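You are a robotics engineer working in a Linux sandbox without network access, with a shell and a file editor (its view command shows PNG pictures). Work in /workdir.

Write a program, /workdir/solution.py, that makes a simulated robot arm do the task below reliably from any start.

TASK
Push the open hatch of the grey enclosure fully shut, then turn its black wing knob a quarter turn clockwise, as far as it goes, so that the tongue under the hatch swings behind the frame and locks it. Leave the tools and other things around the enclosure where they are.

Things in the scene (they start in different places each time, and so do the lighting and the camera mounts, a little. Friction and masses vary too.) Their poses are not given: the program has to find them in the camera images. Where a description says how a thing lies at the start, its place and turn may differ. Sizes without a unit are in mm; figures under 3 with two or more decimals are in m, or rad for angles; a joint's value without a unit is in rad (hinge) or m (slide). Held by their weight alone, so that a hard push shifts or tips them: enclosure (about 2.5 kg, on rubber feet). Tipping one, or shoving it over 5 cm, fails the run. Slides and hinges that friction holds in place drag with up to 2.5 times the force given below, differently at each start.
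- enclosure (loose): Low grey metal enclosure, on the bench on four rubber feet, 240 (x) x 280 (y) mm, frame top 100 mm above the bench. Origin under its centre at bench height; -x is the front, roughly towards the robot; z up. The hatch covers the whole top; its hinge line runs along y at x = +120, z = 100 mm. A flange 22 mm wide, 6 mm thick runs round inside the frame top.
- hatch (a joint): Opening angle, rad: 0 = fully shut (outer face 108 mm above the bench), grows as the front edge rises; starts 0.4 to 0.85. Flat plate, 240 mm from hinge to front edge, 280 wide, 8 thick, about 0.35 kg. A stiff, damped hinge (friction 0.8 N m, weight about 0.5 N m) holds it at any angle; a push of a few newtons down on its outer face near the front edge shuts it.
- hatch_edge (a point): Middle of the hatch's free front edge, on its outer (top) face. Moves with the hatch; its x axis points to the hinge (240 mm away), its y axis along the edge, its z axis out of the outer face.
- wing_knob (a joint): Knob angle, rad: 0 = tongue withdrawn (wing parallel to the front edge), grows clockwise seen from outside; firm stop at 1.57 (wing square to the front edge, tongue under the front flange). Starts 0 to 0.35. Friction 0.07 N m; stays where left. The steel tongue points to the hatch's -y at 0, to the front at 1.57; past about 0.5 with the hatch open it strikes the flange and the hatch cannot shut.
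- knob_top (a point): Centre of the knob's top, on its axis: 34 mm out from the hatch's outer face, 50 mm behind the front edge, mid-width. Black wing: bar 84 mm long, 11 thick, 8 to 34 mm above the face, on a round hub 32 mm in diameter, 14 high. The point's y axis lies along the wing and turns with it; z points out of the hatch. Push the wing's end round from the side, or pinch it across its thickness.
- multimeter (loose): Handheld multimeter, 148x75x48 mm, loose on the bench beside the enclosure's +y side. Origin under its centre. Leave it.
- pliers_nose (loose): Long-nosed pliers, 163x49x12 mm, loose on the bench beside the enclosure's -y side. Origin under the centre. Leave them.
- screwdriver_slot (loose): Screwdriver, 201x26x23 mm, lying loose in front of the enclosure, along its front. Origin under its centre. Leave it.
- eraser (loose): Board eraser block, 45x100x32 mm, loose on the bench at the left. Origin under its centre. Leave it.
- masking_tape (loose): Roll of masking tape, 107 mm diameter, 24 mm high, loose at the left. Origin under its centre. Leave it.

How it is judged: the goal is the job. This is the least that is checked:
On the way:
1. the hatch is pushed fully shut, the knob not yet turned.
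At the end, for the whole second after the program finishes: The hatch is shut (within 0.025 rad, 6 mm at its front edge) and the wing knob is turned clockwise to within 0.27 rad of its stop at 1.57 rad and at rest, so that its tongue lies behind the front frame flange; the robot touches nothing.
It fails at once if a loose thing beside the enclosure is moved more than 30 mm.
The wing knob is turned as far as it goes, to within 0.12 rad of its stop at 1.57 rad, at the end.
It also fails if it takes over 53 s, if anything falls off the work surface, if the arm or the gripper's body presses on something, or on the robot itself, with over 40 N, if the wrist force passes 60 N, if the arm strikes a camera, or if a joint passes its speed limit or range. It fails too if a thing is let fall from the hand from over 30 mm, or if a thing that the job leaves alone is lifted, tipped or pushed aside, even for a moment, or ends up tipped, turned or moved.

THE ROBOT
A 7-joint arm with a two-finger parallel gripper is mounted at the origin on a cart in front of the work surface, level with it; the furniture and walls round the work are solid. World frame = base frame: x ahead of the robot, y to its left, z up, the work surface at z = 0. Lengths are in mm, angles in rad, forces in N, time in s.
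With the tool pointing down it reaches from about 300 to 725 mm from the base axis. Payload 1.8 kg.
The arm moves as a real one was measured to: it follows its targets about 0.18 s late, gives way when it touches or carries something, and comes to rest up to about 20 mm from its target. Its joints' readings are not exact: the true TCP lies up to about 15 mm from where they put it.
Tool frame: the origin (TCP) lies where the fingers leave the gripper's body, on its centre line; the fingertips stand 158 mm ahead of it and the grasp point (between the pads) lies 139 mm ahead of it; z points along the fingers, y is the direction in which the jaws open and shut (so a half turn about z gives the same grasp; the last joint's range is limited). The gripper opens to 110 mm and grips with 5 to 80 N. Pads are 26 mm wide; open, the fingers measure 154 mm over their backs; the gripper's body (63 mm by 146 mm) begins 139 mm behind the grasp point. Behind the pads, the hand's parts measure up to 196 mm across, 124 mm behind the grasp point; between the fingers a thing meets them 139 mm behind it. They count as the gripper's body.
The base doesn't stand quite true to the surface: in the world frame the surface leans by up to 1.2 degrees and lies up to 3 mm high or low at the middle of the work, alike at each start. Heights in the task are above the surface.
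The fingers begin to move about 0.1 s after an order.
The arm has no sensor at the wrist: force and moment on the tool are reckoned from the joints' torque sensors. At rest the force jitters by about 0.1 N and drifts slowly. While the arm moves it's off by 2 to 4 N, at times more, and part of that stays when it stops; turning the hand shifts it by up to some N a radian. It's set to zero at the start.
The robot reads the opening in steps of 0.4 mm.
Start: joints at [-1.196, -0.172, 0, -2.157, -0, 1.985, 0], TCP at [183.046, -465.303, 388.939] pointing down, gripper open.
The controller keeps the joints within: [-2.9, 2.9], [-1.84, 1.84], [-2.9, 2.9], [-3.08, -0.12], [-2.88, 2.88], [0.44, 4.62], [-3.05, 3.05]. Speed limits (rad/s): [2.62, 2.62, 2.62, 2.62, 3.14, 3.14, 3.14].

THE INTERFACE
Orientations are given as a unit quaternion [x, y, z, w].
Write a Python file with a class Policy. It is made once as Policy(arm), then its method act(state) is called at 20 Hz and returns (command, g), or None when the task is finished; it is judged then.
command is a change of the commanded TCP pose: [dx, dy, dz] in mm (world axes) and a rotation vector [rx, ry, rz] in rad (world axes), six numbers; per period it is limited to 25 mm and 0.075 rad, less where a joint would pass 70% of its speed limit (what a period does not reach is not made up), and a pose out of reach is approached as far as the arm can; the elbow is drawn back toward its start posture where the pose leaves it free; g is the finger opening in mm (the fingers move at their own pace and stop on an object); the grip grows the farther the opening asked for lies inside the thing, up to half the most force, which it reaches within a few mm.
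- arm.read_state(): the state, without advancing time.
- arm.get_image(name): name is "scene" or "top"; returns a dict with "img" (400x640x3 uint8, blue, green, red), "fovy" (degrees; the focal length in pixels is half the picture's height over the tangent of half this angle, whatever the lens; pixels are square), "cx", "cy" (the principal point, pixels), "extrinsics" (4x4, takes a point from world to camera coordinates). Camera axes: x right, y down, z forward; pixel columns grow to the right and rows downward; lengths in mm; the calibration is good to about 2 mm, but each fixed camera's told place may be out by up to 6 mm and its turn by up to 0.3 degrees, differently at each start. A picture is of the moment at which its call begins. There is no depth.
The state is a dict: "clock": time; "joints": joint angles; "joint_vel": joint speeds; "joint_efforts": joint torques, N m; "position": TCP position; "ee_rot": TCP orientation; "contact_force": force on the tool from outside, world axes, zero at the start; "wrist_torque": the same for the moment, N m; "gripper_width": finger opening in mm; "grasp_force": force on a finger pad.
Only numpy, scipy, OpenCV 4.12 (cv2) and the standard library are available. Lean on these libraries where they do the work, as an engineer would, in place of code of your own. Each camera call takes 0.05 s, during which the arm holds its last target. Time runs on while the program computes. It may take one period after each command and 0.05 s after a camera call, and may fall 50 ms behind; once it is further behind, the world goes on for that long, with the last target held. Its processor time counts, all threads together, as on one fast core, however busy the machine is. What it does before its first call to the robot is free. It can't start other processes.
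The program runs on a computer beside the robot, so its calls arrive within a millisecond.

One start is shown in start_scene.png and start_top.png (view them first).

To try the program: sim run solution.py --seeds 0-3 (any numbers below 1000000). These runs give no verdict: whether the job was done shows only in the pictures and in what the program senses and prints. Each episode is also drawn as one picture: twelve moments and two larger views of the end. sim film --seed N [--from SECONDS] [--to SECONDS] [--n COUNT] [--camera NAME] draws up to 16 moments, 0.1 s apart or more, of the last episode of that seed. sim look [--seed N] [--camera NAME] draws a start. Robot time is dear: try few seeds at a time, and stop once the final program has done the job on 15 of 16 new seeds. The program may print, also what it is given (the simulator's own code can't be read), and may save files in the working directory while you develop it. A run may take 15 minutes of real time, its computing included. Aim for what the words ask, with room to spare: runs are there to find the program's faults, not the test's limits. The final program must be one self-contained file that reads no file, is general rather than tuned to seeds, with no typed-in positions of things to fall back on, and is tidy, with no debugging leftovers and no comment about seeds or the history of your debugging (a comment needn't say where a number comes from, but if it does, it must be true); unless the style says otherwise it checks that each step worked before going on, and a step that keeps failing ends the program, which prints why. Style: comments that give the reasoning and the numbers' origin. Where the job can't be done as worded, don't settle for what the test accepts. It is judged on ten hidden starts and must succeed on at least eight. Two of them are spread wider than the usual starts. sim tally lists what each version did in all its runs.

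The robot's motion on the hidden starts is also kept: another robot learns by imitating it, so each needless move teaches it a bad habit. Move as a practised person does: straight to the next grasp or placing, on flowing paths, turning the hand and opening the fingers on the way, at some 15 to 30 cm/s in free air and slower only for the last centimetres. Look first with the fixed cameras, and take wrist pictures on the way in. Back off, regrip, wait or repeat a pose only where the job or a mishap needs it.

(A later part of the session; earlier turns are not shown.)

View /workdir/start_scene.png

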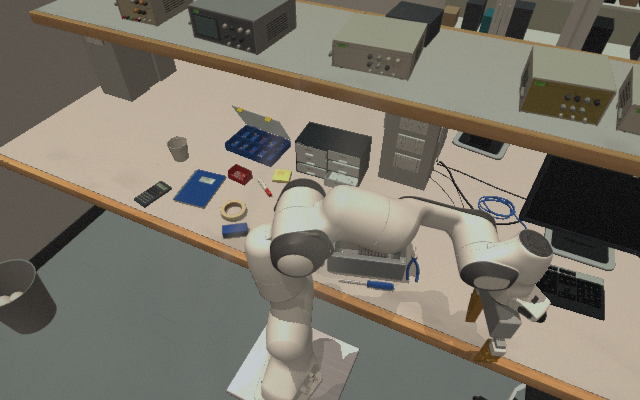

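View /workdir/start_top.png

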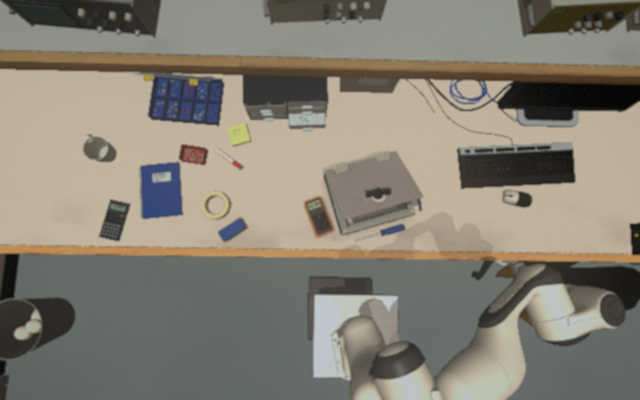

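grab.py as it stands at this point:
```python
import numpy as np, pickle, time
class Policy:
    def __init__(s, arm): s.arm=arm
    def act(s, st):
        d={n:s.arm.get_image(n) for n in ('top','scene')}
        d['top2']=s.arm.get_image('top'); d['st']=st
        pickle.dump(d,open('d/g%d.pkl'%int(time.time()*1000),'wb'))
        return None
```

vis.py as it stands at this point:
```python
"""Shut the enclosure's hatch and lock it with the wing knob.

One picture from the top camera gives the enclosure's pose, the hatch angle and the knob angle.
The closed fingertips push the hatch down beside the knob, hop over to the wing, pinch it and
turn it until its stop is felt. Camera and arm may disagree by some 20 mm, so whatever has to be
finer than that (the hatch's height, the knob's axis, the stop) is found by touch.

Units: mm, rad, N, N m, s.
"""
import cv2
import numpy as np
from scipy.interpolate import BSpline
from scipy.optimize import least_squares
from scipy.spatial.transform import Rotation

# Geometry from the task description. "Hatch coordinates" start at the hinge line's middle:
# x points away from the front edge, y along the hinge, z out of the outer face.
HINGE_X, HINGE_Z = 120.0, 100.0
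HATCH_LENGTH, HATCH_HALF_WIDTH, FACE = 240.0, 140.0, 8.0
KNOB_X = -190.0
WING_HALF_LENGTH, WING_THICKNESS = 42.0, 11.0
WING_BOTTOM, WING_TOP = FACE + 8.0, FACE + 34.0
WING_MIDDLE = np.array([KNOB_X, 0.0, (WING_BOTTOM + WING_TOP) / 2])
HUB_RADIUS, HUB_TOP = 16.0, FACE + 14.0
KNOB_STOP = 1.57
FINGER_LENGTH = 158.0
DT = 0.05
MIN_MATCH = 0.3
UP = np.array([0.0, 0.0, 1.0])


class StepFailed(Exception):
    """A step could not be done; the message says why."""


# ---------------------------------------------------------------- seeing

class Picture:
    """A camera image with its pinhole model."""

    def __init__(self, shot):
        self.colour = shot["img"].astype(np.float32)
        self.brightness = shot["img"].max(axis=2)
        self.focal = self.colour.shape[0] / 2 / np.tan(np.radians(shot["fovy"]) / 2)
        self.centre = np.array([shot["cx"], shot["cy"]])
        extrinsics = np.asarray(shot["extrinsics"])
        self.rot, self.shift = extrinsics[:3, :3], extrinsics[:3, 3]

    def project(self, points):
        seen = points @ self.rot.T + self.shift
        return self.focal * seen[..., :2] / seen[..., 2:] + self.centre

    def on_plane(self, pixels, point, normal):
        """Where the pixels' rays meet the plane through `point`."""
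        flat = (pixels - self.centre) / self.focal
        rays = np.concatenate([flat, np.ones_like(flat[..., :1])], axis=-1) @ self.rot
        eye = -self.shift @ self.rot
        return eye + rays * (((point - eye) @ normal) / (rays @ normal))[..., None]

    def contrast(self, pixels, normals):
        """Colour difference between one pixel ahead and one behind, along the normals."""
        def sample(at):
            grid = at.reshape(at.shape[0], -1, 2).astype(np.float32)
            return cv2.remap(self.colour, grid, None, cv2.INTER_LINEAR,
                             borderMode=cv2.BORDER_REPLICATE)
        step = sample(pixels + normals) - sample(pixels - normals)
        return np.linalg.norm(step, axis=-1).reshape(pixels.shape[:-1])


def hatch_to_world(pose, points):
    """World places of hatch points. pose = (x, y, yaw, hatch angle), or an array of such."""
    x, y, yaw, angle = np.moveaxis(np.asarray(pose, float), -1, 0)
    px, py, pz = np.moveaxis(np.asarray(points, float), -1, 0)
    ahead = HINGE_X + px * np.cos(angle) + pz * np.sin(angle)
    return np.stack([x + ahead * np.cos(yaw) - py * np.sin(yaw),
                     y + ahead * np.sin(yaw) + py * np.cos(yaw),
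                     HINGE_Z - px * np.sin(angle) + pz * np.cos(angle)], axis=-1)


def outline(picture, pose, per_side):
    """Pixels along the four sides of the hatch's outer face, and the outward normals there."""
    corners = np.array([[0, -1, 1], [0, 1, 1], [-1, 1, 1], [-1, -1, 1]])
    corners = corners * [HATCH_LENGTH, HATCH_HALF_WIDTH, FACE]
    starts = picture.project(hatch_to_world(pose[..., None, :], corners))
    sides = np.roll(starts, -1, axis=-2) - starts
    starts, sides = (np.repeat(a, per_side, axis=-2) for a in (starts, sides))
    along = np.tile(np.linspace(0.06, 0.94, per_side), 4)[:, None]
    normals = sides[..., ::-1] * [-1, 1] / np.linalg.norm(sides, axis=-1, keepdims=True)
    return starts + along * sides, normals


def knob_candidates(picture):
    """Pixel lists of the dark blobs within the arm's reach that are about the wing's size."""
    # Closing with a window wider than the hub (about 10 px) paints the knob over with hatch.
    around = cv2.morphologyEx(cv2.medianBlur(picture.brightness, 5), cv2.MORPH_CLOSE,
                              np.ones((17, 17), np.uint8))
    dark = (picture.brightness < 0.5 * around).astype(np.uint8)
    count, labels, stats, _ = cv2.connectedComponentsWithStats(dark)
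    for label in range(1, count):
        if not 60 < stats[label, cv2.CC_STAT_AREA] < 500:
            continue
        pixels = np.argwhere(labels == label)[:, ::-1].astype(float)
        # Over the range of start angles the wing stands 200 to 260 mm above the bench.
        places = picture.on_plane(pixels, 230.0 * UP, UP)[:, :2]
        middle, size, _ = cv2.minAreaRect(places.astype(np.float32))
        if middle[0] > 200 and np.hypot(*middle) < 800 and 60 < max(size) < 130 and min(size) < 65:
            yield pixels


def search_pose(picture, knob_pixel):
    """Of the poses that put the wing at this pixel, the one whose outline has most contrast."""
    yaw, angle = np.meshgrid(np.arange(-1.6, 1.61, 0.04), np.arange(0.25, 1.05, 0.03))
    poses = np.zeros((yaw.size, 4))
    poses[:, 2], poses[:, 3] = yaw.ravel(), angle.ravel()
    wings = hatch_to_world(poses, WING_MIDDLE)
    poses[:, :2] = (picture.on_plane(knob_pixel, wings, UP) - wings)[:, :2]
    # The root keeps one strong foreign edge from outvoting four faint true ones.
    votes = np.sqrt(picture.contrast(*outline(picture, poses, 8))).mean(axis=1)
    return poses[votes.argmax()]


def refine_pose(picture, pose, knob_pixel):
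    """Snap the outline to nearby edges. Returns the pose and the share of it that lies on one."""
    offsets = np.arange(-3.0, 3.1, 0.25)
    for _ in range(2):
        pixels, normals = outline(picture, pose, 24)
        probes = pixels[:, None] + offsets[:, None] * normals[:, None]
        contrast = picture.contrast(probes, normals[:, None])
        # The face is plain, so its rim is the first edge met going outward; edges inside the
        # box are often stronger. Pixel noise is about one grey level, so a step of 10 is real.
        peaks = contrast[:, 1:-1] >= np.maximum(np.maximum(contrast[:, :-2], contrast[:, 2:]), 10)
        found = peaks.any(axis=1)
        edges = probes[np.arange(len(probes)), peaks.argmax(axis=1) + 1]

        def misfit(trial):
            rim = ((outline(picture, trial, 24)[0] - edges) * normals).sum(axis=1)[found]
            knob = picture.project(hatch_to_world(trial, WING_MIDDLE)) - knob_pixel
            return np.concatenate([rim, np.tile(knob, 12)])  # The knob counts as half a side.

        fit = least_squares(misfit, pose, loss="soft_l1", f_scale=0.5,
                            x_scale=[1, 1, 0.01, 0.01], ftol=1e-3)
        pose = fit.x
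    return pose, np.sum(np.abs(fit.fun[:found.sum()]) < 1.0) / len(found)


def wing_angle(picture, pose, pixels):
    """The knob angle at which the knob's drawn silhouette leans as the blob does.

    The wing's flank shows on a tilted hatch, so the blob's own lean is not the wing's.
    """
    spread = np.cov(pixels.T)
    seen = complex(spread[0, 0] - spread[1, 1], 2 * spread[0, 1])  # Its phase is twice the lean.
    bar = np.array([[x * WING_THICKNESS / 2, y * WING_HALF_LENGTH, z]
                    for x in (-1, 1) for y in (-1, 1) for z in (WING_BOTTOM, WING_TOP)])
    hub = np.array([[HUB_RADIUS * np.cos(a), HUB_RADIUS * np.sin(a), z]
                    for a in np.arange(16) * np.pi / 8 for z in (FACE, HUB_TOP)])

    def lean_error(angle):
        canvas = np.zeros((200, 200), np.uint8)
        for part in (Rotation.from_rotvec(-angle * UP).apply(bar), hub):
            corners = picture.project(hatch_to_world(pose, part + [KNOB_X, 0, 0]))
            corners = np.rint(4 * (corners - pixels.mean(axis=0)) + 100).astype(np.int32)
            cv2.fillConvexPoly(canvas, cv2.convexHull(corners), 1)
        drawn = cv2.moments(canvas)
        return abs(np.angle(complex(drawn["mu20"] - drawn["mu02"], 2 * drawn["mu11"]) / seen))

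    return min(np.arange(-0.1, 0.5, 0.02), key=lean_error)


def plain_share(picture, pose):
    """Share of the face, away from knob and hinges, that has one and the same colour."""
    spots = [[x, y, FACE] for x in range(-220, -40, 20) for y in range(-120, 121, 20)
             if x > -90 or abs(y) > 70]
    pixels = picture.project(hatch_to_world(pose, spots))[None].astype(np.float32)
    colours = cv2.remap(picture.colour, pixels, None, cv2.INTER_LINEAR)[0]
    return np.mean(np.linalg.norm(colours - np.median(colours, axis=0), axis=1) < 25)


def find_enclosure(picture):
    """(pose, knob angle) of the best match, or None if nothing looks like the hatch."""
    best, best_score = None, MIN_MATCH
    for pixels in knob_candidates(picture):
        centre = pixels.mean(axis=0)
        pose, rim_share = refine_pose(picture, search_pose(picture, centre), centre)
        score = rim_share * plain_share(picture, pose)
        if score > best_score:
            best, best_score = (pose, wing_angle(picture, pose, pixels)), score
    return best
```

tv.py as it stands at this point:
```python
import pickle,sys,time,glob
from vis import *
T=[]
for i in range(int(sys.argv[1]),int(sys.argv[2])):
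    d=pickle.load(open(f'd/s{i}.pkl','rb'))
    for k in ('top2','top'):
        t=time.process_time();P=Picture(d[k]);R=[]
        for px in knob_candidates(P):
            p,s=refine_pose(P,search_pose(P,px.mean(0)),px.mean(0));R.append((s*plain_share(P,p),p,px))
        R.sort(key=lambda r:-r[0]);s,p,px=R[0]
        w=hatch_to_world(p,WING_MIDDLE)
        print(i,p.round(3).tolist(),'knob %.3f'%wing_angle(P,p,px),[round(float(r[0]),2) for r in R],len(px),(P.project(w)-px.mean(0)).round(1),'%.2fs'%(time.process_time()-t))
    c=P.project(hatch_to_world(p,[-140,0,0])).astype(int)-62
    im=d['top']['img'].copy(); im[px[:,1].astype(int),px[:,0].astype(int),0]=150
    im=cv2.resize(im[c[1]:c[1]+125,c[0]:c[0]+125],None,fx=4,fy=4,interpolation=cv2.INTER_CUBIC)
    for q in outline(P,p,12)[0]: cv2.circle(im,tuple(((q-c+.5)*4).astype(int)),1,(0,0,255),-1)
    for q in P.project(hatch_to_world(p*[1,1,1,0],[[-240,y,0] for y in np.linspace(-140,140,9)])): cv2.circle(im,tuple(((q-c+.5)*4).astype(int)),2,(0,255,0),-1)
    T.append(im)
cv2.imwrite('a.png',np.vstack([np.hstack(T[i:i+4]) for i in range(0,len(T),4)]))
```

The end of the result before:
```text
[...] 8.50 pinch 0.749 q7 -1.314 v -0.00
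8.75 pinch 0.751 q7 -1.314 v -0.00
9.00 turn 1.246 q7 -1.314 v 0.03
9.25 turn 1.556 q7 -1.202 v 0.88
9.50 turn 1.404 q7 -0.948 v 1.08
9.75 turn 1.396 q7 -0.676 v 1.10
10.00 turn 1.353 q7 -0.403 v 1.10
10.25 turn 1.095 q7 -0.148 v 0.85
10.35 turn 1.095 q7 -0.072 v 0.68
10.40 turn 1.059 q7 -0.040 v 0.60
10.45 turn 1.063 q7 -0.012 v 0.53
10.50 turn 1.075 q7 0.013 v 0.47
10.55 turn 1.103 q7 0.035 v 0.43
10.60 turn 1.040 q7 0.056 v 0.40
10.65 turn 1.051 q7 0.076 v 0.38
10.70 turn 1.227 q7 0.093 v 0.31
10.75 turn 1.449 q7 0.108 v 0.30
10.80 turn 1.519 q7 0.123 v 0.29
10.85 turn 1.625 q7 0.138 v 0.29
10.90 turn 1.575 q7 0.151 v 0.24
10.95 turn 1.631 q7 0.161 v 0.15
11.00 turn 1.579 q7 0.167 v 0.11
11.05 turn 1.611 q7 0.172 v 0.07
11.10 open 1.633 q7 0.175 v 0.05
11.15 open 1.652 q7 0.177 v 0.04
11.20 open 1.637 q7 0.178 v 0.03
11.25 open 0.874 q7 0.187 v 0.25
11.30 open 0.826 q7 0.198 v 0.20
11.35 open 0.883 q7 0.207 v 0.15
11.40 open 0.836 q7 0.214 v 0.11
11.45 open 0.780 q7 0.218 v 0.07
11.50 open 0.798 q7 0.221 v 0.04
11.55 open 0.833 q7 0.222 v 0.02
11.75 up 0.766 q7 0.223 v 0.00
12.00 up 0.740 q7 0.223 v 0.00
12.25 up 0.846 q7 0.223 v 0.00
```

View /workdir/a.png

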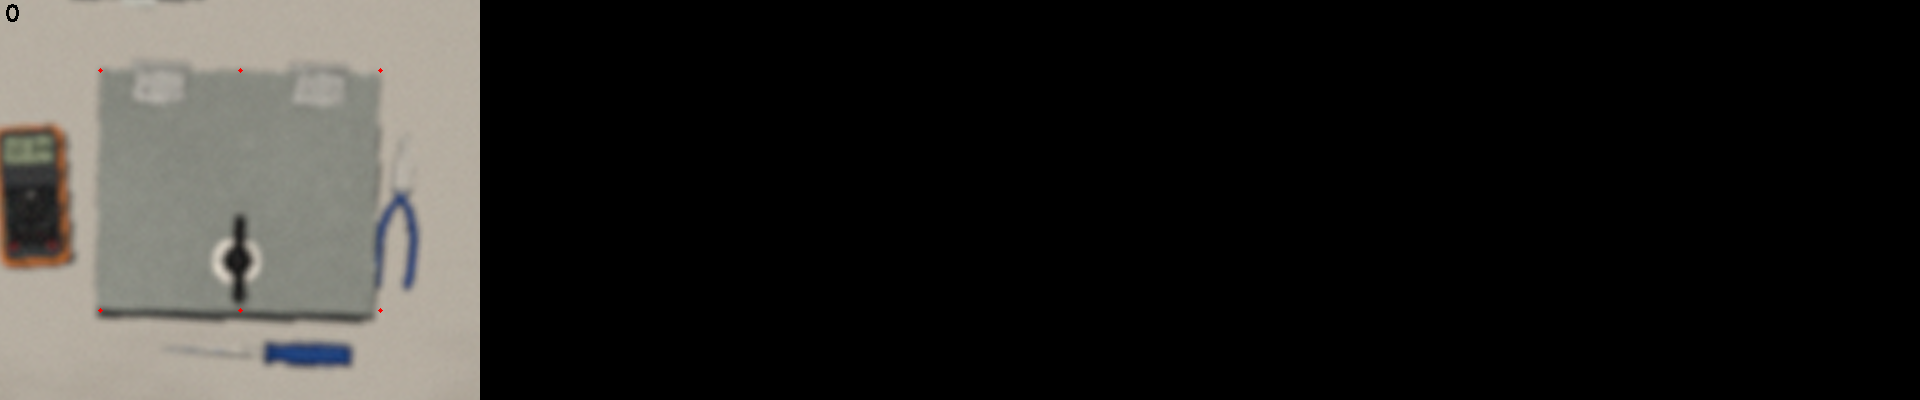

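```bash
cd /workdir; cat > solution.py <<'E'
"""Shut the enclosure's hatch and lock it with the wing knob.

One picture from the top camera gives the enclosure's pose, the hatch angle and the knob angle
(the arm hides the enclosure from the scene camera). The closed fingertips push the hatch down
beside the knob, hop over to the wing, pinch it and turn it until its stop is felt. Camera and
arm may disagree by some 25 mm, so whatever has to be finer than that is found by touch: the shut
hatch's height, the knob's axis and its stop.

Units: mm, rad, N, N m, s.
"""
from collections import deque

import cv2
import numpy as np
from scipy.interpolate import BSpline
from scipy.optimize import least_squares
from scipy.spatial.transform import Rotation

# From the task description. Hatch coordinates start at the middle of the hinge line:
# x points away from the front edge, y along the hinge, z out of the outer face.
HINGE_X, HINGE_Z = 120.0, 100.0
HATCH_LENGTH, HATCH_HALF_WIDTH, FACE = 240.0, 140.0, 8.0
KNOB_X, KNOB_STOP = -190.0, 1.57
WING_HALF_LENGTH, WING_THICKNESS = 42.0, 11.0
WING_BOTTOM, WING_TOP = FACE + 8.0, FACE + 34.0
WING_MIDDLE = np.array([KNOB_X, 0.0, (WING_BOTTOM + WING_TOP) / 2])
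HUB_RADIUS, HUB_TOP = 16.0, FACE + 14.0
FINGER_LENGTH = 158.0
WRIST_LIMIT = 3.05
DT = 0.05

# Far from the hinge for leverage, on the side the hand comes from, and placed so that the 26 mm
# pads stay over 30 mm clear of the wing's end and of the hatch's edges.
PUSH_SPOT = np.array([-185.0, -92.0, FACE])
GRIP_HEIGHT = 21.0    # Fingertips over the face: 7 mm above the hub, 13 mm of wing between pads.
STRADDLE = 70.0       # Finger opening that leaves 29 mm on either side of the wing.
HEIGHT_DOUBT = 22.0   # 15 mm of joint readings, 3 of bench height, 4 of bench lean.

FREE_SPEED = 270.0
PUSH_SPEED = 130.0    # The hinge's damping costs only a few newtons at this speed (measured).
TOUCH_SPEED = 55.0
ACCELERATION = 700.0
TURN_SPEED = 1.3      # Under the 1.5 rad/s that a command may ask for, so none is cut short.
FEEL_SPEED = 0.35     # Turning speed at the knob's stop.

ATTEMPTS = 3
LAST_RETRY = 32.0     # Going back and trying again takes up to 20 of the 53 s.
UP = np.array([0.0, 0.0, 1.0])
LEVEL = np.array([1.0, 1.0, 0.0])


class StepFailed(Exception):
    """A step did not work; the message says why."""


# ---------------------------------------------------------------- seeing

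class Picture:
    """A camera image with its pinhole model."""

    def __init__(self, shot):
        self.colour = shot["img"].astype(np.float32)
        self.brightness = shot["img"].max(axis=2)
        self.focal = self.colour.shape[0] / 2 / np.tan(np.radians(shot["fovy"]) / 2)
        self.centre = np.array([shot["cx"], shot["cy"]])
        extrinsics = np.asarray(shot["extrinsics"])
        self.rot, self.shift = extrinsics[:3, :3], extrinsics[:3, 3]

    def project(self, points):
        seen = points @ self.rot.T + self.shift
        return self.focal * seen[..., :2] / seen[..., 2:] + self.centre

    def at_height(self, pixels, height):
        """Where the pixels' rays pass the given height."""
        flat = (pixels - self.centre) / self.focal
        rays = np.concatenate([flat, np.ones_like(flat[..., :1])], axis=-1) @ self.rot
        eye = -self.shift @ self.rot
        return eye + rays * ((height - eye[2]) / rays[..., 2])[..., None]

    def colours(self, pixels):
        grid = pixels.reshape(len(pixels), -1, 2).astype(np.float32)
        found = cv2.remap(self.colour, grid, None, cv2.INTER_LINEAR,
                          borderMode=cv2.BORDER_REPLICATE)
        return found.reshape(*pixels.shape[:-1], 3)

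    def contrast(self, pixels, normals):
        """Colour difference between one pixel ahead and one behind, along the normals."""
        step = self.colours(pixels + normals) - self.colours(pixels - normals)
        return np.linalg.norm(step, axis=-1)


def hatch_to_world(pose, points):
    """World places of hatch points. pose = (x, y, yaw, hatch angle), or an array of such."""
    x, y, yaw, angle = np.moveaxis(np.asarray(pose, float), -1, 0)
    px, py, pz = np.moveaxis(np.asarray(points, float), -1, 0)
    ahead = HINGE_X + px * np.cos(angle) + pz * np.sin(angle)
    return np.stack([x + ahead * np.cos(yaw) - py * np.sin(yaw),
                     y + ahead * np.sin(yaw) + py * np.cos(yaw),
                     HINGE_Z - px * np.sin(angle) + pz * np.cos(angle)], axis=-1)


def outline(picture, pose, per_side=24):
    """Pixels along the four sides of the hatch's outer face, and the outward normals there."""
    corners = np.array([[0, -1, 1], [0, 1, 1], [-1, 1, 1], [-1, -1, 1]])
    corners = corners * [HATCH_LENGTH, HATCH_HALF_WIDTH, FACE]
    starts = picture.project(hatch_to_world(pose[..., None, :], corners))
    sides = np.roll(starts, -1, axis=-2) - starts
    starts, sides = (np.repeat(a, per_side, axis=-2) for a in (starts, sides))
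    along = np.tile(np.linspace(0.06, 0.94, per_side), 4)[:, None]
    normals = sides[..., ::-1] * [-1, 1] / np.linalg.norm(sides, axis=-1, keepdims=True)
    return starts + along * sides, normals


def knob_candidates(picture, darkness):
    """Pixel lists of the dark blobs within the arm's reach that are about the wing's size."""
    # Closing with a window wider than the hub (about 10 px) paints the knob over with hatch.
    around = cv2.morphologyEx(cv2.medianBlur(picture.brightness, 5), cv2.MORPH_CLOSE,
                              np.ones((17, 17), np.uint8))
    dark = (picture.brightness < darkness * around).astype(np.uint8)
    count, labels, stats, _ = cv2.connectedComponentsWithStats(dark)
    for label in range(1, count):
        if not 60 < stats[label, cv2.CC_STAT_AREA] < 500:  # The knob covers some 100 to 200 px.
            continue
        pixels = np.argwhere(labels == label)[:, ::-1].astype(float)
        places = picture.at_height(pixels, 230.0)  # The wing's height on a half-open hatch.
        middle, size, _ = cv2.minAreaRect(places[:, :2].astype(np.float32))
        if middle[0] > 200 and np.hypot(*middle) < 800 and 60 < max(size) < 130 and min(size) < 65:
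            yield pixels


def search_pose(picture, knob_pixel):
    """Of the poses that put the wing at this pixel, the one whose outline has most contrast."""
    yaw, angle = np.meshgrid(np.arange(-1.6, 1.61, 0.04), np.arange(0.0, 1.1, 0.03))
    poses = np.zeros((yaw.size, 4))
    poses[:, 2], poses[:, 3] = yaw.ravel(), angle.ravel()
    wings = hatch_to_world(poses, WING_MIDDLE)
    poses[:, :2] = (picture.at_height(knob_pixel, wings[:, 2]) - wings)[:, :2]
    # The root keeps one strong foreign edge from outvoting four faint true ones.
    votes = np.sqrt(picture.contrast(*outline(picture, poses, per_side=8))).mean(axis=1)
    return poses[votes.argmax()]


def refine_pose(picture, pose, knob_pixel):
    """Snap the outline to nearby edges. Returns the pose and the share of it that lies on one."""
    offsets = np.arange(-3.0, 3.1, 0.25)
    for _ in range(2):
        pixels, normals = outline(picture, pose)
        probes = pixels[:, None] + offsets[:, None] * normals[:, None]
        contrast = picture.contrast(probes, normals[:, None])
        # The face is plain, so its rim is the first edge met going outward; edges inside the
        # box are often stronger. Pixel noise is about one grey level, so a step of 10 is real.
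        peaks = contrast[:, 1:-1] >= np.maximum(np.maximum(contrast[:, :-2], contrast[:, 2:]), 10)
        found = peaks.any(axis=1)
        edges = probes[np.arange(len(probes)), peaks.argmax(axis=1) + 1]

        def misfit(trial):
            rim = ((outline(picture, trial)[0] - edges) * normals).sum(axis=1)[found]
            knob = picture.project(hatch_to_world(trial, WING_MIDDLE)) - knob_pixel
            return np.concatenate([rim, np.tile(knob, 12)])  # The knob counts as half a side.

        fit = least_squares(misfit, pose, loss="soft_l1", f_scale=0.5,
                            x_scale=[1, 1, 0.01, 0.01], ftol=1e-3)
        pose = fit.x
    return pose, np.sum(np.abs(fit.fun[:found.sum()]) < 1.0) / len(found)


def plain_share(picture, pose):
    """Share of the face, away from knob and hinges, that has one and the same colour."""
    spots = [[x, y, FACE] for x in range(-220, -40, 20) for y in range(-120, 121, 20)
             if x > -90 or abs(y) > 70]
    colours = picture.colours(picture.project(hatch_to_world(pose, spots)))
    return np.mean(np.linalg.norm(colours - np.median(colours, axis=0), axis=1) < 25)


def match_knob(picture, pose, pixels):
    """The knob angle whose silhouette leans as the blob does, and how well the two overlap.

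    The wing's flank shows on a tilted hatch, so the blob's own lean is not the wing's.
    """
    bar = np.array([[x * WING_THICKNESS / 2, y * WING_HALF_LENGTH, z]
                    for x in (-1, 1) for y in (-1, 1) for z in (WING_BOTTOM, WING_TOP)])
    hub = np.array([[HUB_RADIUS * np.cos(a), HUB_RADIUS * np.sin(a), z]
                    for a in np.arange(16) * np.pi / 8 for z in (FACE, HUB_TOP)])
    zoom, size = 4, 256  # Drawn finer than the picture, in which the wing is only 3 px thick.

    def on_canvas(points):
        return np.rint(zoom * (points - pixels.mean(axis=0)) + size / 2).astype(np.int32)

    def silhouette(angle):
        canvas = np.zeros((size, size), np.uint8)
        for part in (Rotation.from_rotvec(-angle * UP).apply(bar), hub):
            corners = picture.project(hatch_to_world(pose, part + [KNOB_X, 0, 0]))
            cv2.fillConvexPoly(canvas, cv2.convexHull(on_canvas(corners)), 1)
        return canvas

    def lean_error(angle):
        # The phase of (xx - yy, 2 xy), from a shape's second moments, is twice its lean.
        drawn, seen = cv2.moments(silhouette(angle)), np.cov(pixels.T)
        return abs(np.angle(complex(drawn["mu20"] - drawn["mu02"], 2 * drawn["mu11"])
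                            * complex(seen[0, 0] - seen[1, 1], -2 * seen[0, 1])))

    rough = min(np.arange(0.0, KNOB_STOP + 0.1, 0.1), key=lean_error)
    angle = min(rough + np.arange(-0.06, 0.07, 0.02), key=lean_error)
    canvas = silhouette(angle)
    columns, rows = on_canvas(pixels).T
    shared = int(canvas[rows, columns].sum())
    return angle, shared / (len(pixels) + canvas.sum() / zoom ** 2 - shared)


def find_enclosure(picture):
    """Pose and knob angle of what looks most like a black wing on a plain, sharp-edged hatch."""
    best, best_score = None, 0.0
    # A blurred black edge lies at half its surround's brightness; a deep shadow next to the knob
    # needs a lower cut, glare on it a higher one.
    for darkness in (0.5, 0.35, 0.65):
        for pixels in knob_candidates(picture, darkness):
            centre = pixels.mean(axis=0)
            pose, rim_share = refine_pose(picture, search_pose(picture, centre), centre)
            knob, overlap = match_knob(picture, pose, pixels)
            score = rim_share * plain_share(picture, pose) * overlap
            if score > best_score:
                best, best_score = (pose, knob), score
        if best_score > SURE_MATCH:
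            break
    if best_score < LEAST_MATCH:
        raise StepFailed("nothing in the top picture looks like the hatch")
    return best

SURE_MATCH, LEAST_MATCH = 0.45, 0.25
# ---------------------------------------------------------------- planning

def timed_path(control_points, speed_limits, turn=0.0, end_speed=0.0):
    """(fingertip place, hand turn so far) for each period along the control points' B-spline.

    speed_limits holds (distance from the end, speed) pairs, nearest the end first.
    """
    degree = min(3, len(control_points) - 1)
    knots = np.pad(np.linspace(0, 1, len(control_points) - degree + 1), degree, mode="edge")
    points = BSpline(knots, np.array(control_points), degree)(np.linspace(0, 1, 400))
    steps = np.linalg.norm(np.diff(points, axis=0), axis=1)
    way = np.concatenate([[0], np.cumsum(steps)])
    # The hand's turn eases out four fifths of the way along, about where it meets the hatch.
    turns = turn * np.sin(np.minimum(way / (0.8 * way[-1]), 1) * np.pi / 2)
    bend = np.linalg.norm(np.gradient(np.gradient(points, way, axis=0), way, axis=0), axis=1)
    speed = np.minimum.reduce([np.interp(way[-1] - way, *zip(*speed_limits)),
                               np.sqrt(ACCELERATION / (bend + 1e-9)),
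                               TURN_SPEED / (np.abs(np.gradient(turns, way)) + 1e-9)])
    speed[0], speed[-1] = 0.0, end_speed
    # No point may be faster than the acceleration allows from or to any other point.
    speed = np.sqrt(np.min(speed ** 2 + 2 * ACCELERATION * np.abs(way[:, None] - way), axis=1))
    clock = np.concatenate([[0], np.cumsum(2 * steps / (speed[1:] + speed[:-1]))])
    ticks = np.linspace(0, clock[-1], int(np.ceil(clock[-1] / DT)) + 1)[1:]
    places = np.column_stack([np.interp(ticks, clock, column) for column in points.T])
    return zip(places, np.interp(ticks, clock, turns))


def push_path(start, pose, turn):
    """One sweep from `start` over the raised front edge and down along the push spot's arc."""
    angle = max(pose[3], 0.1)  # A hatch that already looks shut is still pressed home.
    arc = [hatch_to_world([*pose[:3], a], PUSH_SPOT) for a in np.linspace(angle, 0, 6)]
    over = hatch_to_world([*pose[:3], angle + 0.1], PUSH_SPOT)
    over[2] = hatch_to_world([*pose[:3], angle], [-HATCH_LENGTH, 0, FACE])[2] + 55
    cruise = [over + share * (start - over) * LEVEL for share in (0.55, 0.2)]
    swing = -PUSH_SPOT[0] * angle
    # Under load the fingertips trail their target by about 30 mm (measured), so slowing down
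    # at the path's very end still lands the hatch gently.
    limits = [(0, TOUCH_SPEED), (15, PUSH_SPEED), (swing, PUSH_SPEED), (swing + 60, FREE_SPEED)]
    return timed_path([start, *cruise, over, *arc], limits, turn, TOUCH_SPEED)


def choose_stop_yaw(pose):
    """The hand's heading when it holds the wing at its stop.

    Two headings, half a turn apart, will do. The more clockwise one is nearer the start, but is
    only taken if it leaves the last joint (about bearing minus heading) 0.4 rad to spare.
    """
    x, y, _ = hatch_to_world([*pose[:3], 0], WING_MIDDLE)
    nearer = pose[2] - np.pi
    return nearer if np.arctan2(y, x) - nearer < WRIST_LIMIT - 0.4 else pose[2]


# ---------------------------------------------------------------- doing

class Policy:
    """Each step is a generator that yields one command a period; the hand always points down."""

    def __init__(self, arm):
        self.arm = arm
        self.sense(arm.read_state())
        self.goal, self.yaw = self.tip, self.heading  # Commanded fingertip place and heading.
        self.opening = self.state["gripper_width"]
        self.job = self.run()

    def act(self, state):
        self.sense(state)
        return next(self.job, None)

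    def sense(self, state):
        axes = Rotation.from_quat(state["ee_rot"]).as_matrix()
        self.state = state
        self.tip = state["position"] + FINGER_LENGTH * axes[:, 2]
        self.heading = np.arctan2(axes[1, 0], axes[0, 0])

    def command(self, goal, yaw):
        change = np.concatenate([goal - self.goal, (yaw - self.yaw) * UP])
        self.goal, self.yaw = goal, yaw
        return change, self.opening

    def follow(self, path):
        yaw = self.yaw
        for place, turn in path:
            yield self.command(place, yaw + turn)

    def run(self):
        home, home_yaw = self.goal, self.yaw
        for attempt in range(1, ATTEMPTS + 1):
            pose = None
            try:
                pose, knob = find_enclosure(Picture(self.arm.get_image("top")))
                stop_yaw = choose_stop_yaw(pose)
                face_height = yield from self.shut_hatch(pose, stop_yaw + KNOB_STOP - knob)
                yield from self.straddle_wing(pose, face_height)
                yield from self.pinch_wing()
                yield from self.turn_knob(stop_yaw)
                yield from self.let_go()
                print("Done: the hatch is shut and the knob is at its stop.")
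                return
            except StepFailed as failure:
                print(f"Attempt {attempt} failed: {failure}.")
            if pose is not None:
                yield from self.let_go()
                if attempt == ATTEMPTS or self.state["clock"] > LAST_RETRY:
                    break
                # The arm hides the hatch, so it goes back for a fresh look, by way of a height
                # that clears the hatch at any angle.
                high = [p * LEVEL + (HINGE_Z + HATCH_LENGTH) * UP for p in (self.goal, home)]
                yield from self.follow(timed_path([self.goal, *high, home], [(0, FREE_SPEED)],
                                                  home_yaw - self.yaw))
        print("Giving up: the hatch is not known to be locked.")

    def shut_hatch(self, pose, grip_yaw):
        """Push the hatch down until it will go no farther; returns its face's height as felt."""
        def push():
            yield from self.follow(push_path(self.goal, pose, grip_yaw - self.yaw))
            while True:
                yield self.command(self.goal - TOUCH_SPEED * DT * UP, self.yaw)

        self.opening = 0.0
        heights = deque(maxlen=4)
        for command in push():
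            yield command
            heights.append(self.tip[2])
            gap = self.tip[2] - (HINGE_Z + FACE)
            # Turning the hand was measured to shift the level force readings by over 10 N but
            # the upward one by only about 3 N. The stiffest hinge takes (2.5 x 0.8 - 0.5) N m
            # / 0.185 m = 8 N, so standing still under 13 N means resting on the frame.
            force = self.state["contact_force"][2]
            if abs(gap) < HEIGHT_DOUBT and force > 13 and np.ptp(heights) < 1.0:
                return self.tip[2]
            if force > 35 and gap > HEIGHT_DOUBT or force > 45:
                raise StepFailed(f"the hatch is blocked {gap:.0f} mm above shut")
            if gap < -HEIGHT_DOUBT or self.tip[2] - self.goal[2] > 90:
                raise StepFailed("the fingertips did not meet the hatch")

    def straddle_wing(self, pose, face_height):
        """Hop from the push spot to the knob, opening the fingers on the way."""
        # The soft arm's target lies some 30 mm under the face; taking that back only eases the
        # push, so it can be quick.
        while self.goal[2] < face_height - 1:
            yield self.command(self.goal + min(face_height - self.goal[2], 14) * UP, self.yaw)
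        grip = hatch_to_world([*pose[:3], 0], WING_MIDDLE)
        grip[2] = face_height + GRIP_HEIGHT
        # With its control points 64 mm up, the curve tops out 50 mm over the face, 16 over the wing.
        high = [p * LEVEL + (face_height + 64) * UP for p in (self.goal, grip)]
        hop = timed_path([self.goal, *high, grip], [(5, TOUCH_SPEED), (60, FREE_SPEED)])
        for command in self.follow(hop):
            yield command
            if self.tip[2] > face_height + 3:
                self.opening = STRADDLE
        # The pinch centres the hand, so only the height has to be close. Joint friction can hold
        # the arm short of its target: once its lag (4 periods) has run out, it is nudged on.
        for period in range(30):
            miss = grip - self.tip
            if period >= 2 and abs(miss[2]) < 4.5 and np.linalg.norm(miss) < 14:
                return
            nudge = np.clip(0.2 * miss, -1.5, 1.5) if period >= 4 else 0.0
            yield self.command(self.goal + nudge, self.yaw)
        raise StepFailed("the fingers did not get down beside the wing")

    def compliant_goal(self):
        """The target, drawn towards where the held knob keeps the hand, so the box isn't shoved."""
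        return self.goal + 0.25 * (self.tip - self.goal) * LEVEL

    def pinch_wing(self):
        self.opening = 0.0
        for _ in range(20):
            yield self.command(self.goal, self.yaw)
            # The pads give a little: the 11 mm wing was measured to read about 9 mm.
            if self.state["grasp_force"] > 25 and 5 < self.state["gripper_width"] < 13:
                return
        raise StepFailed(f"the fingers closed to {self.state['gripper_width']:.0f} mm, "
                         "not on the wing")

    def turn_knob(self, stop_yaw):
        """Turn clockwise until the stop is felt where the picture says it should be."""
        grip_yaw, speed, easy_torque = self.yaw, 0.0, np.inf
        while self.yaw > stop_yaw - 0.3:
            # The last joint's own sensor is used, as the reckoned tool moment wanders too much.
            # The stop was measured to add 0.4 N m within 0.03 rad; the noise is about 0.03 N m.
            torque = self.state["joint_efforts"][6]
            to_go = (self.heading - stop_yaw + np.pi) % (2 * np.pi) - np.pi
            if to_go < 0.25:
                easy_torque = min(easy_torque, torque)
            # A wing that won't turn levers the pads apart, which also limits the torque.
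            pried = self.state["gripper_width"] > 14
            if to_go < 0.05 and (torque > easy_torque + 0.3 or pried):
                return
            if pried:
                while self.yaw < grip_yaw:  # Left half turned, the tongue would block the hatch.
                    yield self.command(self.compliant_goal(), self.yaw + TURN_SPEED / 2 * DT)
                raise StepFailed(f"the knob jammed over {to_go:.2f} rad short of its stop")
            if self.state["gripper_width"] < 5:
                raise StepFailed("the wing slipped out of the fingers")
            limit = np.interp(self.yaw - stop_yaw, [0.05, 0.35], [FEEL_SPEED, TURN_SPEED])
            speed = min(speed + TURN_SPEED / 5, limit)  # Up to speed in five periods.
            yield self.command(self.compliant_goal(), self.yaw - speed * DT)
        raise StepFailed("no stop was felt at the end of the quarter turn")

    def let_go(self):
        """Open the fingers and rise clear, once they are loose so as not to tug at the hatch."""
        self.opening = STRADDLE
        for _ in range(10):
            yield self.command(self.goal, self.yaw)
            if self.state["grasp_force"] < 10:
                break
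        yield from self.follow(timed_path([self.goal, self.tip + 70 * UP], [(0, FREE_SPEED)]))
E
for i in $(seq 12 35); do sim run grab.py --seeds $i >/dev/null; mv d/g1*.pkl d/s$i.pkl; done
cat > tv.py <<'E'
import pickle,sys,time
from solution import *
T=[]
for i in range(int(sys.argv[1]),int(sys.argv[2])):
    d=pickle.load(open(f'd/s{i}.pkl','rb'))
    t=time.process_time();P=Picture(d['top']);p,k=find_enclosure(P);t=time.process_time()-t
    p2,k2=find_enclosure(Picture(d['top2']))
    w=P.project(hatch_to_world(p,WING_MIDDLE));tr=[];fa=[0]
    for dk in (.5,.35,.65):
        tr.append(0)
        for px in knob_candidates(P,dk):
            c=px.mean(0);q,s=refine_pose(P,search_pose(P,c),c);s*=plain_share(P,q)*match_knob(P,q,px)[1]
            if np.linalg.norm(c-w)<5: tr[-1]=round(float(s),2)
            else: fa.append(s)
    print(i,p.round(2).tolist(),'knob %.2f %.2f'%(k,k2),(p2-p).round(2).tolist(),tr,'false %.2f'%max(fa),'%.2fs'%t)
    c=P.project(hatch_to_world(p,[-140,0,0])).astype(int)-62
    im=cv2.resize(d['top']['img'][c[1]:c[1]+125,c[0]:c[0]+125],None,fx=2.6,fy=2.6,interpolation=cv2.INTER_CUBIC)
    for q in outline(P,p,10)[0]: cv2.circle(im,tuple(((q-c+.5)*2.6).astype(int)),1,(0,0,255),-1)
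    for q in P.project(hatch_to_world(p*[1,1,1,0],[[-240,y,0] for y in np.linspace(-140,140,7)])): cv2.circle(im,tuple(((q-c+.5)*2.6).astype(int)),1,(0,255,0),-1)
    T.append(im)
T=T[-24:]
cv2.imwrite('a.png',np.vstack([np.hstack(T[i:i+6]) for i in range(0,len(T),6)]))
E
python3 tv.py 0 36
cat > clr.py <<'E'
from solution import *
r=np.random.default_rng(0);R=[]
for _ in range(400):
    p=np.array([r.uniform(470,640),r.uniform(-250,250),r.uniform(-1.1,1.1),r.uniform(.3,.95)])
    turn=choose_stop_yaw(p)+1.57+1.196
    P,t=map(np.array,zip(*push_path(np.array([183,-465,226.]),p,turn)))
    n=np.linalg.norm(P-hatch_to_world(p,PUSH_SPOT),axis=1).argmin()
    E=hatch_to_world(p,[[-240,y,8] for y in range(-140,141,5)]+[[x,-140,8] for x in range(-240,0,5)])
    R.append([np.linalg.norm(P[:n,None]-E,axis=2).min(),len(P)*DT,abs(turn-t[n]),abs(np.diff(t)).max(),turn])
print(np.min(R,0),np.max(R,0))
E
python3 clr.py
```

View /workdir/a.png

```text
0 [587.9, 80.93, 0.07, 0.78] knob 0.16 0.18 [0.47, -0.05, 0.0, -0.01] [0.51, 0.4, 0.59] false 0.25 0.10s
1 [568.05, 203.91, 0.96, 0.43] knob 0.14 0.14 [0.1, -0.01, -0.0, 0.0] [0.5, 0.39, 0.55] false 0.08 0.08s
2 [579.23, 81.93, 0.03, 0.83] knob 0.26 0.28 [-0.21, -0.61, 0.0, 0.0] [0.46, 0.37, 0.56] false 0.14 0.06s
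3 [523.47, -131.81, 0.0, 0.5] knob 0.22 0.22 [0.34, 0.07, 0.0, -0.0] [0.55, 0.45, 0.65] false 0.25 0.07s
4 [548.48, -53.48, -0.49, 0.84] knob 0.34 0.32 [0.05, -0.15, -0.0, -0.0] [0.63, 0.55, 0.72] false 0.11 0.11s
5 [525.84, 141.2, -0.36, 0.56] knob 0.16 0.16 [-0.17, 0.04, 0.0, 0.0] [0.51, 0.43, 0.64] false 0.11 0.09s
6 [595.27, -61.08, -0.25, 0.4] knob 0.08 0.08 [0.44, -0.24, 0.0, -0.0] [0.54, 0, 0.67] false 0.03 0.07s
7 [503.15, 108.89, -0.37, 0.85] knob 0.28 0.28 [0.34, -0.16, 0.0, -0.0] [0.64, 0.55, 0.72] false 0.15 0.10s
8 [537.22, 104.73, 0.28, 0.5] knob 0.22 0.22 [0.03, -0.01, -0.0, 0.0] [0.57, 0.47, 0.66] false 0.13 0.14s
9 [567.96, 7.84, 0.27, 0.52] knob 0.22 0.24 [0.25, 0.19, 0.0, -0.0] [0.62, 0.52, 0.72] false 0.21 0.10s
10 [594.19, -75.91, -0.56, 0.43] knob 0.26 0.28 [-0.26, 0.28, -0.0, 0.0] [0.57, 0.43, 0.69] false 0.03 0.07s
11 [555.44, 2.57, -0.56, 0.68] knob 0.18 0.16 [0.2, -0.21, -0.0, -0.0] [0.59, 0.52, 0.63] false 0.15 0.08s
12 [578.06, 52.54, -0.47, 0.59] knob 0.32 0.32 [0.66, -0.41, 0.0, -0.0] [0.56, 0.49, 0.67] false 0.22 0.08s
13 [535.51, 79.07, 0.01, 0.61] knob 0.04 0.04 [0.55, -0.23, -0.0, -0.0] [0.35, 0, 0.47] false 0.26 0.17s
14 [519.21, 81.31, 0.59, 0.46] knob 0.26 0.24 [3.09, 1.0, 0.01, -0.04] [0.45, 0.35, 0.56] false 0.09 0.30s
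15 [541.88, 49.58, -0.48, 0.55] knob 0.08 0.06 [-0.43, 0.07, -0.0, 0.0] [0.47, 0, 0.58] false 0.11 0.06s
16 [525.81, 7.52, -0.17, 0.66] knob 0.06 0.06 [-1.24, 0.07, -0.01, 0.01] [0.55, 0.48, 0.62] false 0.12 0.13s
17 [551.89, 53.15, -0.08, 0.63] knob 0.22 0.20 [0.32, -0.21, -0.0, -0.0] [0.56, 0, 0.7] false 0.19 0.10s
18 [581.68, 72.47, -0.29, 0.74] knob 0.24 0.24 [-0.55, 0.18, -0.0, 0.0] [0.56, 0.45, 0.69] false 0.15 0.09s
19 [568.16, -20.64, -0.82, 0.57] knob 0.14 0.14 [-0.42, 0.36, 0.0, 0.0] [0.59, 0.48, 0.69] false 0.19 0.08s
20 [583.13, 3.09, -0.25, 0.76] knob -0.04 -0.02 [0.35, 0.06, 0.01, -0.0] [0.53, 0.42, 0.58] false 0.12 0.07s
21 [541.9, 26.05, -0.16, 0.46] knob 0.06 0.06 [-0.19, 0.06, -0.0, 0.0] [0.56, 0.35, 0.66] false 0.09 0.07s
22 [484.39, -142.04, -0.06, 0.55] knob 0.08 0.08 [-0.03, 0.19, -0.0, 0.0] [0.47, 0.38, 0.54] false 0.20 0.10s
23 [530.88, 61.71, -0.08, 0.61] knob 0.24 0.22 [-0.16, 0.31, 0.0, -0.0] [0.47, 0.4, 0.18] false 0.12 0.09s
24 [545.44, 56.69, 0.01, 0.39] knob 0.12 0.14 [0.17, -0.64, -0.0, -0.0] [0.43, 0.16, 0.51] false 0.12 0.31s
25 [550.65, -27.69, 0.01, 0.67] knob 0.28 0.26 [0.49, -0.3, 0.0, -0.0] [0.54, 0.28, 0.7] false 0.18 0.09s
26 [550.39, -51.66, -0.19, 0.63] knob 0.32 0.30 [0.03, 0.27, -0.01, 0.0] [0.43, 0, 0.52] false 0.07 0.24s
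27 [578.61, -48.6, 0.1, 0.72] knob 0.08 0.08 [0.29, 0.09, 0.0, -0.0] [0.56, 0.49, 0.64] false 0.15 0.08s
28 [550.9, 3.87, -0.45, 0.47] knob 0.16 0.16 [-0.29, 0.17, 0.0, 0.0] [0.57, 0.49, 0.67] false 0.06 0.08s
29 [498.99, 10.28, -0.39, 0.79] knob 0.14 0.14 [0.07, 0.03, -0.0, -0.0] [0.66, 0.51, 0.74] false 0.17 0.07s
30 [580.17, -95.29, 0.26, 0.67] knob 0.20 0.20 [-0.8, -0.17, -0.0, 0.0] [0.57, 0.45, 0.62] false 0.09 0.07s
31 [588.99, -11.18, 0.21, 0.51] knob 0.08 0.08 [-0.19, -0.14, -0.0, 0.0] [0.62, 0.52, 0.71] false 0.10 0.09s
32 [500.31, 55.6, -0.28, 0.55] knob 0.08 0.08 [-0.52, -0.01, -0.0, 0.0] [0.6, 0.5, 0.68] false 0.07 0.08s
33 [524.37, 33.9, -0.02, 0.76] knob 0.00 0.00 [-0.09, 0.21, -0.0, 0.01] [0.58, 0.46, 0.65] false 0.09 0.14s
34 [536.2, 25.18, 0.27, 0.81] knob 0.02 0.02 [0.45, 0.16, -0.0, -0.0] [0.44, 0, 0.66] false 0.27 0.20s
35 [526.98, -89.02, 0.38, 0.37] knob 0.22 0.22 [0.58, 0.3, -0.0, -0.01] [0.36, 0, 0.49] false 0.09 0.19s
[ 3.67325948e+01  2.45000000e+00  0.00000000e+00  9.40959447e-06
 -3.00284402e-01] [4.90753665e+01 5.20000000e+00 1.53269954e-02 6.50116779e-02
 3.62385822e+00]
```

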